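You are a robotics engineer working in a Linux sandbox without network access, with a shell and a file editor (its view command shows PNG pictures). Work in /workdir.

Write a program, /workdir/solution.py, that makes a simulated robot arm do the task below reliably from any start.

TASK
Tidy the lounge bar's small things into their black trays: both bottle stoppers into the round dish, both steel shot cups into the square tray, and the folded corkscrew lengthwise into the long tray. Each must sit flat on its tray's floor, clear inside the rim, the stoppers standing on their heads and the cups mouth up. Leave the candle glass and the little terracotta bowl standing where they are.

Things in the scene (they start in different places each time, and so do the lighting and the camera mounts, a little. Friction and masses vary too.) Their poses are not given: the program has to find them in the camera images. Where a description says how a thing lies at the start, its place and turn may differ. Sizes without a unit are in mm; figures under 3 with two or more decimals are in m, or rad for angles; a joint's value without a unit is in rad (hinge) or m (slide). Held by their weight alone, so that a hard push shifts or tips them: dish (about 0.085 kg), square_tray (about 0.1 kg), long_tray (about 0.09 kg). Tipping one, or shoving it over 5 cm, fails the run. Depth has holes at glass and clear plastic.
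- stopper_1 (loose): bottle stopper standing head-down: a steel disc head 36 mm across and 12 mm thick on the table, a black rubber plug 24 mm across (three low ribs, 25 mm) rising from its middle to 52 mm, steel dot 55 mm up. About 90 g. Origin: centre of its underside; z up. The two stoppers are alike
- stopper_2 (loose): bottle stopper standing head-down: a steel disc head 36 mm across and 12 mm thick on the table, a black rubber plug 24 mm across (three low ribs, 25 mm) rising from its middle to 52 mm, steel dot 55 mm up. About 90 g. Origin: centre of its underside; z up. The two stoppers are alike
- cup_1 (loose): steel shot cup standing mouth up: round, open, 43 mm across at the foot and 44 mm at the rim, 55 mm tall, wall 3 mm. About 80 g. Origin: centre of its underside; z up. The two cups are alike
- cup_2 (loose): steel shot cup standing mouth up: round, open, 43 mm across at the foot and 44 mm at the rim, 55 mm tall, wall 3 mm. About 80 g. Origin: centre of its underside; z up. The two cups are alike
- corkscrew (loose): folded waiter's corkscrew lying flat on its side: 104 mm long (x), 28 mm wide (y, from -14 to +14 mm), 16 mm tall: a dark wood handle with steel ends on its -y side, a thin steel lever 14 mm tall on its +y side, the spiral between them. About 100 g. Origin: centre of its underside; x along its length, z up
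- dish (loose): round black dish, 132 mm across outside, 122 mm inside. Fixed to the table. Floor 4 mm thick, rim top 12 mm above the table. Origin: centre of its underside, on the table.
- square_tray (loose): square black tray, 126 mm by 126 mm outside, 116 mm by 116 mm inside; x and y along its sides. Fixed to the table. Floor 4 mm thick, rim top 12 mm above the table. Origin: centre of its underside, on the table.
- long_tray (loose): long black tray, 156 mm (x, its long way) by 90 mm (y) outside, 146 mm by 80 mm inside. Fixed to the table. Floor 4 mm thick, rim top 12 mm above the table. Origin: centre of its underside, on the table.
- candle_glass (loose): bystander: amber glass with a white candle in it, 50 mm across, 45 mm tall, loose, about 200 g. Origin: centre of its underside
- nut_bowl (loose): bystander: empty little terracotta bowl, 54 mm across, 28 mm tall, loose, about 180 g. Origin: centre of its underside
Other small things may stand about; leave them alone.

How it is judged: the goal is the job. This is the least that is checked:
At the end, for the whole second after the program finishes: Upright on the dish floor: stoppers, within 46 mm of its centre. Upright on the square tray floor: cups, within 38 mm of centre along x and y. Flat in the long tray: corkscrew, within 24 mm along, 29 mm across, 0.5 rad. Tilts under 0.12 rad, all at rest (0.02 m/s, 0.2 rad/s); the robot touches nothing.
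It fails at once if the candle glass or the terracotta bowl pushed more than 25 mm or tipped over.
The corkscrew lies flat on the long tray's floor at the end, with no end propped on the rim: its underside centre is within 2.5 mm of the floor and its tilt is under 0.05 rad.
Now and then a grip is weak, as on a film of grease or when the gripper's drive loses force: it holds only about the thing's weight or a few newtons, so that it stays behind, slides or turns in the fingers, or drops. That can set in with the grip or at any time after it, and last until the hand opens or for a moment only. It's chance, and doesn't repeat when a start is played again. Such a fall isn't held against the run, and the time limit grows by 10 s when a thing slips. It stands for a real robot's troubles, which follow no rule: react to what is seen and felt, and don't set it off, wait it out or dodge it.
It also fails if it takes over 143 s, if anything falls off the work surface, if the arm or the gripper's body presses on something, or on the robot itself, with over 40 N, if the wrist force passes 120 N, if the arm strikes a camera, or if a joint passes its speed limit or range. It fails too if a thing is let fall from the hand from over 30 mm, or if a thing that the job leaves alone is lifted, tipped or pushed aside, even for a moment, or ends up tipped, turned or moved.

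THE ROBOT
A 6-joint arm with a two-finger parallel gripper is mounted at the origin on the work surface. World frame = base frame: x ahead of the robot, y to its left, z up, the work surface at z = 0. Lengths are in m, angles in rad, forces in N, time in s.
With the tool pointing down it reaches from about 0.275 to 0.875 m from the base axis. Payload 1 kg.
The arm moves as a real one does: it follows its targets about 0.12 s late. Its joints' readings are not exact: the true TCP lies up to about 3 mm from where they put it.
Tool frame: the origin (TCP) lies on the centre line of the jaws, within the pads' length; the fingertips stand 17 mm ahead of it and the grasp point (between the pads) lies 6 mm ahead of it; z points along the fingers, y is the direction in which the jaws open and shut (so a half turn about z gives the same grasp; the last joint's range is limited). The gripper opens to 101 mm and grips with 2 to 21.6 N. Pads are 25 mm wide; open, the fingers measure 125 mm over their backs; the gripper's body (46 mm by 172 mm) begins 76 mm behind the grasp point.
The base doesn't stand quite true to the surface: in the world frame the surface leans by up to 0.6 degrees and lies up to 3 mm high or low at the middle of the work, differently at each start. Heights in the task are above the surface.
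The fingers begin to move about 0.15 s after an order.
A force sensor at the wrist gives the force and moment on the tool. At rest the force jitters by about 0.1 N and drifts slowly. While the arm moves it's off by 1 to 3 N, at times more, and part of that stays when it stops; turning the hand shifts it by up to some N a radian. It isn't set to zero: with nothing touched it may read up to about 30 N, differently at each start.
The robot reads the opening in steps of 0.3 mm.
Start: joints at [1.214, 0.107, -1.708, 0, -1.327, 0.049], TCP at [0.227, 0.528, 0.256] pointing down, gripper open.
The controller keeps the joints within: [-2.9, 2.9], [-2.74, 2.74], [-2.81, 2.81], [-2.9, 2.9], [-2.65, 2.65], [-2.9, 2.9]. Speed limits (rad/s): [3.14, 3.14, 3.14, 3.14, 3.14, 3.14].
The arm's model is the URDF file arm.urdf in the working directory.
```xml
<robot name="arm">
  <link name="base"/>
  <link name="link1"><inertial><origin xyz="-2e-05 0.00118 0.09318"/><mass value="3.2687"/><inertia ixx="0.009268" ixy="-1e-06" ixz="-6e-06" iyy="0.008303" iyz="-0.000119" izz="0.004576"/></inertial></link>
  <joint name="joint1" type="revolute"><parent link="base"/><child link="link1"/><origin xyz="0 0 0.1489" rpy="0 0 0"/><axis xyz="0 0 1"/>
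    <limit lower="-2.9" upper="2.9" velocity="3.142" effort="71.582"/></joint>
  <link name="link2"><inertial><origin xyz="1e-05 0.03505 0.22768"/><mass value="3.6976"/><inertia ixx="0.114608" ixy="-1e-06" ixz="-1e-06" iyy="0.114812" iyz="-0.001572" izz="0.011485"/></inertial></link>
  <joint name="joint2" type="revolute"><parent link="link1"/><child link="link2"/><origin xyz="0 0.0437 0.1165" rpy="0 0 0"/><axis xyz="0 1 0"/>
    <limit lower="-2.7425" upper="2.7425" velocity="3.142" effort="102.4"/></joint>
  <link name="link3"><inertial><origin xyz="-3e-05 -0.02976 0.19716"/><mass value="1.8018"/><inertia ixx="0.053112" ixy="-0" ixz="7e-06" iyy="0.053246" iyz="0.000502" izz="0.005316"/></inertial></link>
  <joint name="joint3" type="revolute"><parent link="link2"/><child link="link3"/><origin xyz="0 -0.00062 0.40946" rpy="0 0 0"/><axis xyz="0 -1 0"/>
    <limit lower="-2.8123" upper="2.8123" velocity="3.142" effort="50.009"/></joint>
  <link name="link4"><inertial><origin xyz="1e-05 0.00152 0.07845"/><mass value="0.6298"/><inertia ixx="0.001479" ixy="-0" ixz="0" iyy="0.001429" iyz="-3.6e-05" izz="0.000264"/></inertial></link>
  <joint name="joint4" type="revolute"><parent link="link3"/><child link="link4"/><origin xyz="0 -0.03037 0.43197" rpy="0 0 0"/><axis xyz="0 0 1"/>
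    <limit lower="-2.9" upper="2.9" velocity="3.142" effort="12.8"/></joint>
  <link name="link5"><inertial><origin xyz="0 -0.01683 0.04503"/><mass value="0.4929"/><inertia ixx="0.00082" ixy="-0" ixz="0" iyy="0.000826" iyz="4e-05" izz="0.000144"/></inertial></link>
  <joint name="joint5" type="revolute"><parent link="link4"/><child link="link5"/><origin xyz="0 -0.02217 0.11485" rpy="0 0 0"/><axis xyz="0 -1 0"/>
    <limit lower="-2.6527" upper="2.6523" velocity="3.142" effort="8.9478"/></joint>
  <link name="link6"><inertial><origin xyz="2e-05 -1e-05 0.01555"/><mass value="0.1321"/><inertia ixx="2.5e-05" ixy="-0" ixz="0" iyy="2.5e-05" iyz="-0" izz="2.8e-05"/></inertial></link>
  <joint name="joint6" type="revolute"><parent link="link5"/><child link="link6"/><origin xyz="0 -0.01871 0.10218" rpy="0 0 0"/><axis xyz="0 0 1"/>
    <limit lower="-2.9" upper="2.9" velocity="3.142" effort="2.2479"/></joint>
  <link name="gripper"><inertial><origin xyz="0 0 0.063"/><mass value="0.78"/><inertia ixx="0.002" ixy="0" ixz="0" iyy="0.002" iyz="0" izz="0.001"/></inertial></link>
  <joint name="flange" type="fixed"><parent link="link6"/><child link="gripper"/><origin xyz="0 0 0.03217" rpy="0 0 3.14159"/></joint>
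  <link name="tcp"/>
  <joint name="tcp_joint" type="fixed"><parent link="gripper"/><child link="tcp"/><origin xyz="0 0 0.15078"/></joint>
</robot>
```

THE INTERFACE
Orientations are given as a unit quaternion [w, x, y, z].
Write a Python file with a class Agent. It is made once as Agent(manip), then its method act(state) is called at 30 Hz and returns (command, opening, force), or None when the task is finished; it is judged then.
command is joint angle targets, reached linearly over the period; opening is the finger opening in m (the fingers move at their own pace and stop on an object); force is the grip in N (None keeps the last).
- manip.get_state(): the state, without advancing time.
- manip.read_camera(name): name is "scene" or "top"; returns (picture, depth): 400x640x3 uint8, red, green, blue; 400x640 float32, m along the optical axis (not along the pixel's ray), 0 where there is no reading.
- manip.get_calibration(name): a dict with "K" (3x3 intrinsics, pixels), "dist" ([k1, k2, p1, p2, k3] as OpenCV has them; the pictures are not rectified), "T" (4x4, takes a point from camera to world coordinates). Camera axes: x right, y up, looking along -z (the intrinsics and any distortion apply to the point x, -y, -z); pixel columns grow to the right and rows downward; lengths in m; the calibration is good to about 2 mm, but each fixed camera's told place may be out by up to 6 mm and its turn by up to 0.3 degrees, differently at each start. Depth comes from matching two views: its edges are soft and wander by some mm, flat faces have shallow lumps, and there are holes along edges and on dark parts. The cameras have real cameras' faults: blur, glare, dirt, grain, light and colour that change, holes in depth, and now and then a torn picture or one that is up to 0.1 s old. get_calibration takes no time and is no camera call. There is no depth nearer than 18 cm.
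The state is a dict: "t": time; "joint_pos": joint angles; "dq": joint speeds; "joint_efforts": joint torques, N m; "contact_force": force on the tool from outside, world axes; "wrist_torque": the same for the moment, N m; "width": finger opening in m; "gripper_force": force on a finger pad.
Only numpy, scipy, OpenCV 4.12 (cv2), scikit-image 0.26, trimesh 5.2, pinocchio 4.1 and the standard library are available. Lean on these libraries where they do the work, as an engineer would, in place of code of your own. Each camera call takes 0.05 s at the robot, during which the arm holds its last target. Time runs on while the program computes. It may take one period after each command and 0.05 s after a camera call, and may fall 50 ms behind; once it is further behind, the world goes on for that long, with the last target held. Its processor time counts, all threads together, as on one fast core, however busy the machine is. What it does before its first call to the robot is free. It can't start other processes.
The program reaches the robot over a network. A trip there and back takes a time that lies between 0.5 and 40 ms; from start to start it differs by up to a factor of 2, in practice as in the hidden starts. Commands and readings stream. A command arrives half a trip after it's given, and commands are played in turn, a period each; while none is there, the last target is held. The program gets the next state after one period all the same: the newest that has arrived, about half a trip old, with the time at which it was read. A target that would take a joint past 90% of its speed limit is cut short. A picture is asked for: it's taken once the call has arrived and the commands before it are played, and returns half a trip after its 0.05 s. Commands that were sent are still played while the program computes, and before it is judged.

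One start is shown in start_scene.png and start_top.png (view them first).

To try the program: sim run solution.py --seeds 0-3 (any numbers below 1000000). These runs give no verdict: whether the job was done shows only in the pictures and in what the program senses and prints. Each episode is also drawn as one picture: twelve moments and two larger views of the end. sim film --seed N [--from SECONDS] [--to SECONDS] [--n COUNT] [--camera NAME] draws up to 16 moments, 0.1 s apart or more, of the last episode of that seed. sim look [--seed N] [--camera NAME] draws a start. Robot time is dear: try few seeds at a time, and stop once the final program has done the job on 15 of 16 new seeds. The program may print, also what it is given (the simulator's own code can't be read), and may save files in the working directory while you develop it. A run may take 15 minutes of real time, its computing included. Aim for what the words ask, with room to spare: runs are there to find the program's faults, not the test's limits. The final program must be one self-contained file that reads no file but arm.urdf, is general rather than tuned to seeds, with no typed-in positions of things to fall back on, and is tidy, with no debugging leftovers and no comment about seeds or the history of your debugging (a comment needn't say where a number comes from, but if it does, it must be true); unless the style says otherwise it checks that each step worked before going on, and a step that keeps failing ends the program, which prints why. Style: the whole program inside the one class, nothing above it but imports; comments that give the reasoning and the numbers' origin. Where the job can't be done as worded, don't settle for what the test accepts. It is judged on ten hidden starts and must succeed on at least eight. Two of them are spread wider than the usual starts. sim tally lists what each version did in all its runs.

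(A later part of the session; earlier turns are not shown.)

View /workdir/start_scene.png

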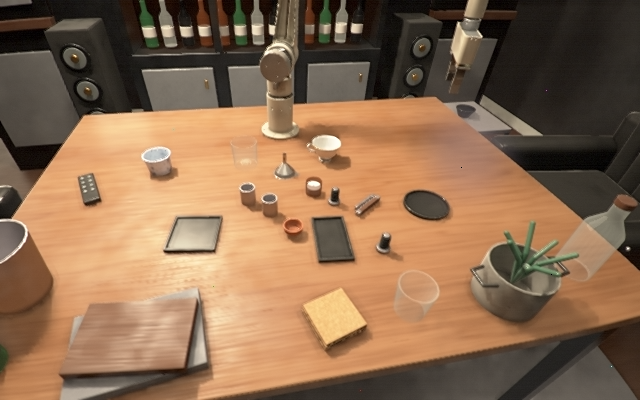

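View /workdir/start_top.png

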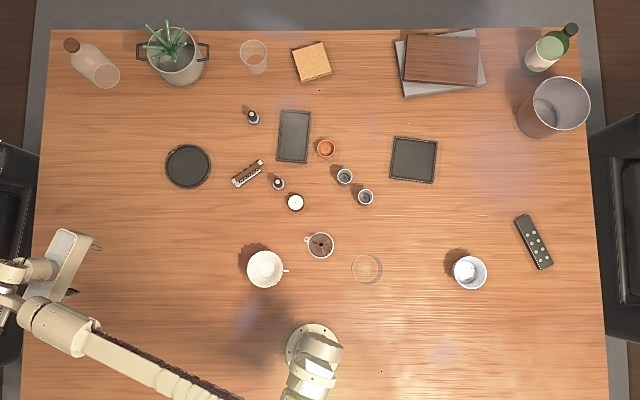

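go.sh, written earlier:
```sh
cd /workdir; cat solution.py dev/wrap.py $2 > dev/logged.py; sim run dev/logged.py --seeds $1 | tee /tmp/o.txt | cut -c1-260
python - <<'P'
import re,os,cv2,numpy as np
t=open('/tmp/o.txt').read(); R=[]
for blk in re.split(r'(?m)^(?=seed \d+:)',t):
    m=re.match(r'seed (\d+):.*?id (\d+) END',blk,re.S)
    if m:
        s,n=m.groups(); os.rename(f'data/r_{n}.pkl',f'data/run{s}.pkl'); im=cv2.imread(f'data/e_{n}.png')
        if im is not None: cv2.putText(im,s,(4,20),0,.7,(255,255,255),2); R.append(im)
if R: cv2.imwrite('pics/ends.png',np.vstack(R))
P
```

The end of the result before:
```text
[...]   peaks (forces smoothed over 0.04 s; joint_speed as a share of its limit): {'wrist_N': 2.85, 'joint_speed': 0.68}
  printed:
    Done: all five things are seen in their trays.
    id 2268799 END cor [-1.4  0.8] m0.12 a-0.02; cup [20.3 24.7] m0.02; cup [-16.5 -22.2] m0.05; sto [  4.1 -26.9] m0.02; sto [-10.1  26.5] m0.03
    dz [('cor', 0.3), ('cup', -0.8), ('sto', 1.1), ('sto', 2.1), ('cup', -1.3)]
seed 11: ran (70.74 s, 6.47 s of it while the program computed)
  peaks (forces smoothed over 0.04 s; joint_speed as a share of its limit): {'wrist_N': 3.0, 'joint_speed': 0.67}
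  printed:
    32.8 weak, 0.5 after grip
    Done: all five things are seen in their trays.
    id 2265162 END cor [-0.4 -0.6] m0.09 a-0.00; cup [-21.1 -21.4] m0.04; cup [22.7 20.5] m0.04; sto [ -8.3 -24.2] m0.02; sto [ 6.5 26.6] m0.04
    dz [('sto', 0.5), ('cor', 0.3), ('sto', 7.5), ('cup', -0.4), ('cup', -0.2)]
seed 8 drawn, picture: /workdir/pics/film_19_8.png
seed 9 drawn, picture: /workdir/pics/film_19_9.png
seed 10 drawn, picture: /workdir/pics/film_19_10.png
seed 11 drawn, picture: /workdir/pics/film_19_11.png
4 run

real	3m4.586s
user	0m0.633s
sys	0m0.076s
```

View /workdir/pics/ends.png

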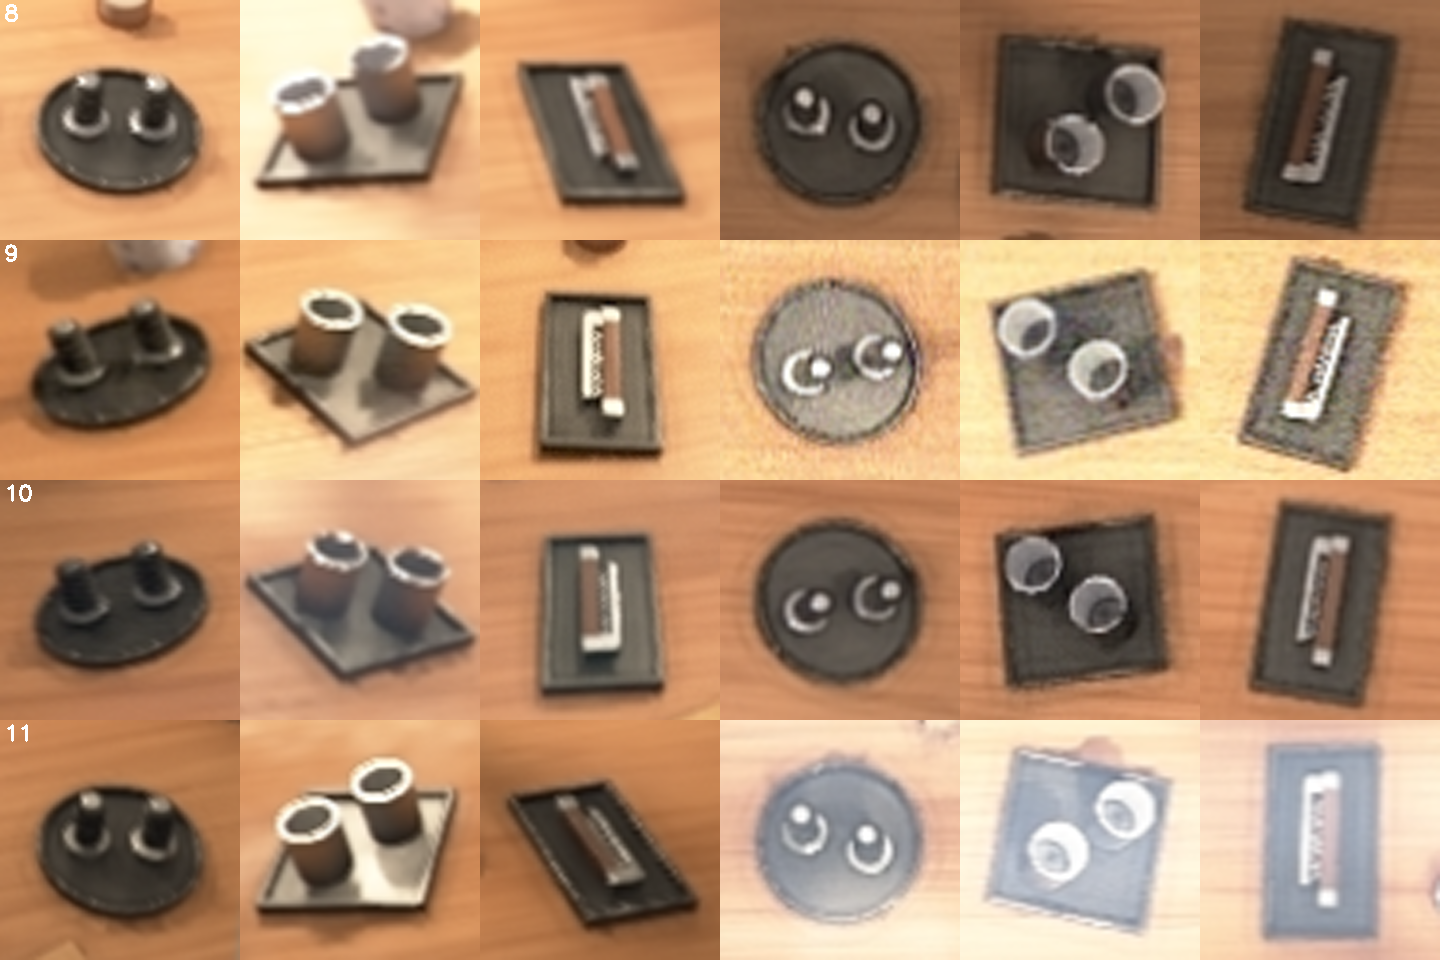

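```bash
cd /workdir; cat > dev/mess.py <<'E'

Logged = Agent
class Agent(Logged):
    V=True
    def __init__(s,m):
        super().__init__(m)
        s.todo={2459208:['lay cup','lay stopper'],2248880:['lay cup','invert cup'],2264932:['rim corkscrew','rim cup','rim stopper'],1989847:['lay stopper','cross corkscrew','mid cup'],
                2324821:['lay stopper','lay cup']}[s.id]
    def _choose(s,left):
        if not s.todo: return super()._choose(left)
        how,kind=s.todo.pop(0).split(); print('STAGE',how,kind)
        c=[t for t in left if t.kind==kind]
        if how=='lay':
            for t in c: t.rest='inverted'
            return super()._choose(c)
        if how=='invert':
            t=[t for t in c if t.rest=='lying'][0]; t.at[2]+=np.pi; return s._plan(t)
        p=super()._choose(c); at=s.trays[s.KINDS[kind].tray]
        d={'corkscrew':.042,'cup':.046,'stopper':.05}[kind]*(how=='rim')
        p.drop[:2]=at[:2]+d*s._heading(at[2])
        if how=='cross':
            p.drop[3]=s._facing(p.drop[:2],at[2]+1.2); p.drop[:2]+=.02*s._heading(at[2]+1.57)
        if how!='mid': p.drop[2]+=.008
        return p
E
bash dev/go.sh 4-7 dev/mess.py
```

View /workdir/pics/ends.png

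```text
seed 4: ran (110.87 s, 7.62 s of it while the program computed)
  peaks (forces smoothed over 0.04 s; joint_speed as a share of its limit): {'wrist_N': 2.76, 'joint_speed': 0.66}
  printed:
    0.0 look cor [239.4 368.9] m0.10 a-1.41; cup [-120.5   31.2] m0.05; cup [-206.2  -35.3] m0.06; sto [  96.8 -213. ] m0.02; sto [-128.6  -70.7] m0.02
    STAGE lay cup
    7.3 pick cup [400.6 196.8] room 20 w 43.7 hand [-1.5 -1.8  1.2] slot [-120.5   31.2]
    20.9 look cor [238.5 369.9] m0.11 a-1.47; cup!lying [-117.1   26.9] m0.02; cup [-206.1  -36.5] m0.05; sto [-128.   -70.6] m0.02; sto [  97.5 -212.5] m0.03
    STAGE lay stopper
    25.8 pick stopper [440.1 -95.9] room 20 w 23.5 hand [-0.3  0.2 -1.6] slot [-128.   -70.6]
    40.3 look cor [240.2 369.2] m0.11 a-1.40; cup!lying [-115.9   28. ] m0.03; cup [-206.3  -34.4] m0.04; sto [  97.9 -213. ] m0.02; sto!lying [-126.4  -69.7] m0.03
    46.5 pick cup [449.6  99.8] room 20 w 43.0 hand [1.4 2.3 1. ] slot [ 21.9 -21.9]
    52.5 look cor [240.3 369.2] m0.10 a-1.45; cup [ 22.4 -21.3] m0.03; cup!lying [-115.    27.7] m0.04; sto [  97.3 -212.4] m0.02; sto!lying [-125.5  -68.8] m0.03
    58.7 pick stopper [ 665.3 -238.1] room 20 w 23.5 hand [-0.5  0.1 -1.1] slot [ 7.  26.1]
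    65.1 look cor [237.5 370.6] m0.12 a-1.42; cup!lying [-116.8   28.1] m0.03; cup [ 22.1 -21.4] m0.04; sto [ 6.8 23.8] m0.02; sto!lying [-126.4  -69.3] m0.03
    72.7 pick cup [401.5 195.8] room 18 w 44.0 hand [1.8 0.9 0.3] slot [-21.9  21.9]
    93.2 look cor [240.2 369.6] m0.11 a-1.41; cup [ 22.2 -20.6] m0.04; cup [-22.9  22.5] m0.04; sto [ 7.7 23.6] m0.02; sto!lying [-126.4  -68.9] m0.03
    98.8 pick corkscrew [700.6 121.7] room 8 w 27.8 hand [-0.6 -2.4 -0.5] slot [0. 0.]
    107.4 look cor [-7.2 -1.4] m0.08 a0.03; cup [ 22.8 -20.2] m0.03; cup [-22.4  23.2] m0.04; sto [ 7.8 24.3] m0.02; sto!lying [-126.5  -68.7] m0.04
    Stopped: no room or no reach to move a stopper without a knock.
    id 2459208 END cor [-7.2 -1.4] m0.08 a0.03; cup [ 22.8 -20.2] m0.03; cup [-22.4  23.2] m0.04; sto [ 7.8 24.3] m0.02; sto!lying [-126.5  -68.7] m0.04
    dz [('cup', 2.6), ('sto', -2.1), ('cup', 0.3), ('sto', 0.2), ('cup', 3.4), ('cor', -0.8)]
seed 5: ran (97.02 s, 6.49 s of it while the program computed)
  peaks (forces smoothed over 0.04 s; joint_speed as a share of its limit): {'wrist_N': 2.74, 'joint_speed': 0.68}
  printed:
    0.0 look cor [-369.5  331.9] m0.14 a-1.37; cup [-77.5 136.8] m0.04; cup [-318.4   81.5] m0.06; sto [ 60.5 665. ] m0.02; sto [-73.6 317.3] m0.05
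    STAGE lay cup
    7.4 pick cup [501.5  86.6] room 20 w 43.0 hand [-1.2 -0.6 -0.6] slot [-77.5 136.8]
    23.0 look cor [-371.   334.5] m0.15 a-1.26; cup!lying [-76.1 128.1] m0.03; cup [-318.3   80.6] m0.05; sto [ 57.3 665.5] m0.03; sto [-74.5 316.4] m0.04
    STAGE invert cup
    28.0 pick cup [515.3  87.7] room -6 w 44.4 hand [ 0.5  0.7 -0.1] slot [ 21.9 -21.9]
    39.2 look cor [-370.4  331.7] m0.16 a-1.37; cup!inverted [ 21.5 -24.3] m0.02; cup [-318.6   79.3] m0.05; sto [ 57.5 665.9] m0.04; sto [-74.6 316.3] m0.04
    44.6 pick cup [ 488.8 -160.1] room 20 w 42.4 hand [ 0.3 -0.8  1.5] slot [-21.9  21.9]
    51.9 look cor [-372.9  330.3] m0.16 a-1.28; cup!inverted [ 21.  -23.2] m0.02; cup [-20.2  24.3] m0.03; sto [-74.5 317.3] m0.04; sto [ 57.  665.9] m0.04
    57.4 pick stopper [ 417.1 -116.4] room 20 w 23.5 hand [-0.2  1.7 -0.5] slot [  7.  -26.1]
    64.2 look cor [-372.  332.] m0.15 a-1.29; cup!inverted [ 21.3 -23.5] m0.02; cup [-20.4  24.6] m0.03; sto [ 57.1 665.2] m0.03; sto [  7.  -28.3] m0.03
    70.0 pick corkscrew [693.5 -63.5] room 20 w 28.1 hand [ 1.3 -0.  -0.7] slot [0. 0.]
    78.6 look cor [ 5.2 -1.1] m0.09 a-0.01; cup!inverted [ 21.6 -22.8] m0.02; cup [-20.4  24.1] m0.03; sto [ 56.9 665.9] m0.03; sto [  7.5 -28.5] m0.03
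    83.5 pick stopper [549.5 232.6] room 20 w 23.5 hand [-1.  -1.2 -0.5] slot [-7.  26.1]
    93.5 look cor [ 5.1 -1.6] m0.09 a-0.01; cup!inverted [ 21.3 -23.7] m0.02; cup [-20.4  24.3] m0.03; sto [-7.5 23.2] m0.02; sto [  6.7 -28.8] m0.03
    Stopped: no room or no reach to move a cup without a knock.
    id 2248880 END cor [ 5.1 -1.6] m0.09 a-0.01; cup!inverted [ 21.3 -23.7] m0.02; cup [-20.4  24.3] m0.03; sto [-7.5 23.2] m0.02; sto [  6.7 -28.8] m0.03
    dz [('cup', 2.4), ('cup', 4.0), ('cup', 0.9), ('sto', -0.8), ('cor', 0.8), ('sto', -1.5)]
seed 6: ran (99.57 s, 8.87 s of it while the program computed)
  peaks (forces smoothed over 0.04 s; joint_speed as a share of its limit): {'wrist_N': 2.73, 'joint_speed': 0.61}
  printed:
    0.0 look cor [-134.4 -251.6] m0.14 a1.28; cup [-132.2   85.2] m0.03; cup [227.9  27.1] m0.04; sto [113.2 394.8] m0.02; sto [116.1  80. ] m0.03
    STAGE rim corkscrew
    7.4 pick corkscrew [424.1  83.3] room 20 w 28.1 hand [0.3 0.7 0.3] slot [42. -0.]
    14.5 look cor!propped [39.5  1.4] m0.09 a-0.00; cup [-131.1   86.4] m0.04; cup [228.5  26. ] m0.05; sto [114.1 394.6] m0.03; sto [115.7  79.6] m0.03
    STAGE rim cup
    19.8 pick cup [ 528.7 -123.1] room 20 w 43.4 hand [-0.2  0.   0. ] slot [46.  0.]
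    25.9 look cor!propped [40.2  2.3] m0.09 a-0.01; cup [227.3  27.7] m0.05; cup [34.9  2.1] m0.07; sto [114.2 394.7] m0.03; sto [116.1  79.2] m0.04
    STAGE rim stopper
    31.7 pick stopper [ 504.8 -247. ] room 20 w 23.5 hand [ 0.5 -0.7 -0.3] slot [50. -0.]
    37.0 look cor!propped [39.   1.6] m0.09 a-0.00; cup [227.8  25.9] m0.04; cup [36.   1.8] m0.07; sto [113.8 395.2] m0.03; sto [43.8  0.4] m0.09
    44.1 pick corkscrew [535.9 368.9] room 12 w 27.8 hand [-1.4 -0.1  0.4] slot [0. 0.]
    49.6 look cor [2.7 1.7] m0.09 a0.00; cup [227.4  28. ] m0.04; cup [34.6  0.9] m0.06; sto [112.4 395.3] m0.02; sto [46.8  1.6] m0.09
    55.3 pick stopper [ 436.2 -325.8] room 20 w 24.2 hand [ 2.1  0.4 -0.7] slot [  7.  -26.1]
    60.4 look cor [2.5 1.9] m0.10 a0.03; cup [228.   25.3] m0.04; cup [35.   1.7] m0.06; sto [  7.9 -30.6] m0.02; sto [108.8 394.1] m0.03
    65.8 pick cup [627.2  35.7] room 20 w 47.7 hand [-1.4 -0.5  0.4] slot [-21.9  21.9]
    71.2 look cor [2.3 1.7] m0.10 a0.02; cup [-16.7  22. ] m0.03; cup [227.9  26.7] m0.04; sto [  7.6 -30.3] m0.03; sto [108.6 393.9] m0.03
    77.3 pick cup [618.7 229.9] room 20 w 42.7 hand [-0.7  0.4  0.6] slot [ 21.9 -21.9]
    83.8 look cor [2. 2.] m0.10 a0.04; cup [-17.3  22.6] m0.04; cup [ 20.7 -22.9] m0.05; sto [  8.1 -30.3] m0.03; sto [108.  393.8] m0.03
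    88.9 pick stopper [502.4  68.3] room 20 w 23.5 hand [-0.3 -1.6 -0. ] slot [-7.  26.1]
    96.1 look cor [1.9 2. ] m0.09 a0.02; cup [-17.8  21.4] m0.04; cup [ 20.7 -22.7] m0.05; sto [-6.4 26.6] m0.02; sto [  7.3 -30.8] m0.03
    Done: all five things are seen in their trays.
    id 2264932 END cor [1.9 2. ] m0.09 a0.02; cup [-17.8  21.4] m0.04; cup [ 20.7 -22.7] m0.05; sto [-6.4 26.6] m0.02; sto [  7.3 -30.8] m0.03
    dz [('cor', -1.0), ('cup', -0.2), ('sto', 0.3), ('cor', -0.1), ('sto', -1.3), ('cup', 0.1), ('cup', 0.5), ('sto', 0.8)]
seed 7: ran (123.16 s, 9.68 s of it while the program computed)
  peaks (forces smoothed over 0.04 s; joint_speed as a share of its limit): {'wrist_N': 3.12, 'joint_speed': 0.66}
  printed:
    0.0 look cor [-26.7 189.6] m0.12 a0.96; cup [-261.7 -600.3] m0.03; cup [-169.1 -192.8] m0.05; sto [-16.3 709.8] m0.03; sto [-52.6 496. ] m0.03
    STAGE lay stopper
    7.4 pick stopper [514.4 261.6] room 20 w 23.5 hand [ 0.5  0.9 -0.4] slot [-16.3 709.8]
    19.6 look cor [-28.6 188.4] m0.13 a0.96; cup [-256.6 -602.2] m0.03; cup [-167.2 -194.3] m0.05; sto!lying [-13.9 710.9] m0.03; sto [-51.7 496.2] m0.04
    STAGE cross corkscrew
    25.6 pick corkscrew [ 637.  -231.5] room 20 w 27.8 hand [-1.  -1.9 -0.1] slot [ 0. 20.]
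    31.9 look cor!propped [ 0.2 20.6] m0.11 a1.17; cup [-254.2 -602.7] m0.03; cup [-165.7 -194.1] m0.05; sto!lying [-13.3 710. ] m0.03; sto [-51.1 495.3] m0.04
    STAGE mid cup
    37.7 pick cup [452.2 183.4] room 20 w 43.7 hand [1.7 2.4 1.6] slot [0. 0.]
    44.5 look cor!propped [ 0.5 20.1] m0.12 a1.17; cup [ 0.1 -0.9] m0.02; cup [-254.1 -603.2] m0.03; sto!lying [-13.6 710.3] m0.04; sto [-51.1 496.4] m0.04
    49.8 pick cup [582.1 402.8] room 20 w 42.4 hand [ 0.8 -0.6 -1.3] slot [-21.9 -21.9]
    55.1 look cor!propped [-0.1 20.1] m0.12 a1.18; cup [-21.7 -21.5] m0.03; cup [-252.7 -603.8] m0.03; sto!lying [-13.4 710.4] m0.03; sto [-51.7 495.7] m0.04
    60.3 pick stopper [477.9  47.8] room 20 w 23.5 hand [-2.2 -0.2  1.1] slot [  7.  -26.1]
    68.5 look cor!propped [ 0.3 20.6] m0.12 a1.21; cup [-21.6 -22. ] m0.03; cup [-253.5 -603.8] m0.03; sto [  4.5 -27.6] m0.03; sto!lying [-13.5 710.4] m0.04
    73.8 pick cup [ 436.1 -234.2] room 20 w 43.7 hand [-0.7  0.  -0.3] slot [21.9 21.9]
    83.6 look cor!propped [ 0.1 19.5] m0.11 a1.17; cup [26.  25.7] m0.04; cup [-20.9 -20.6] m0.04; sto [  3.8 -27.9] m0.02; sto!lying [-12.7 710.9] m0.03
    90.9 pick stopper [511.8 262.7] room 20 w 24.2 hand [0.9 0.1 0.9] slot [-7.  26.1]
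    107.2 look cor!propped [ 0.2 20.3] m0.11 a1.19; cup [25.9 24.8] m0.03; cup [-21.7 -21.1] m0.03; sto [-6.1 26. ] m0.02; sto [  4.1 -28. ] m0.04
    112.9 pick corkscrew [639.  -47.3] room 11 w 28.1 hand [ 0.5 -0.7 -2. ] slot [-16.   0.]
    119.5 look cor [-1.   1.5] m0.13 a0.06; cup [26.4 25.8] m0.03; cup [-21.5 -20.3] m0.04; sto [-6.9 26.3] m0.03; sto [  4.5 -27.8] m0.03
    Done: all five things are seen in their trays.
    id 1989847 END cor [-1.   1.5] m0.13 a0.06; cup [26.4 25.8] m0.03; cup [-21.5 -20.3] m0.04; sto [-6.9 26.3] m0.03; sto [  4.5 -27.8] m0.03
    dz [('sto', -0.4), ('cor', -0.0), ('cup', 0.0), ('cup', 0.4), ('sto', 0.5), ('cup', -0.4), ('sto', 4.0), ('cor', -0.3)]
seed 4 drawn, picture: /workdir/pics/film_23_4.png
seed 5 drawn, picture: /workdir/pics/film_23_5.png
seed 6 drawn, picture: /workdir/pics/film_23_6.png
seed 7 drawn, picture: /workdir/pics/film_23_7.png
4 run
```

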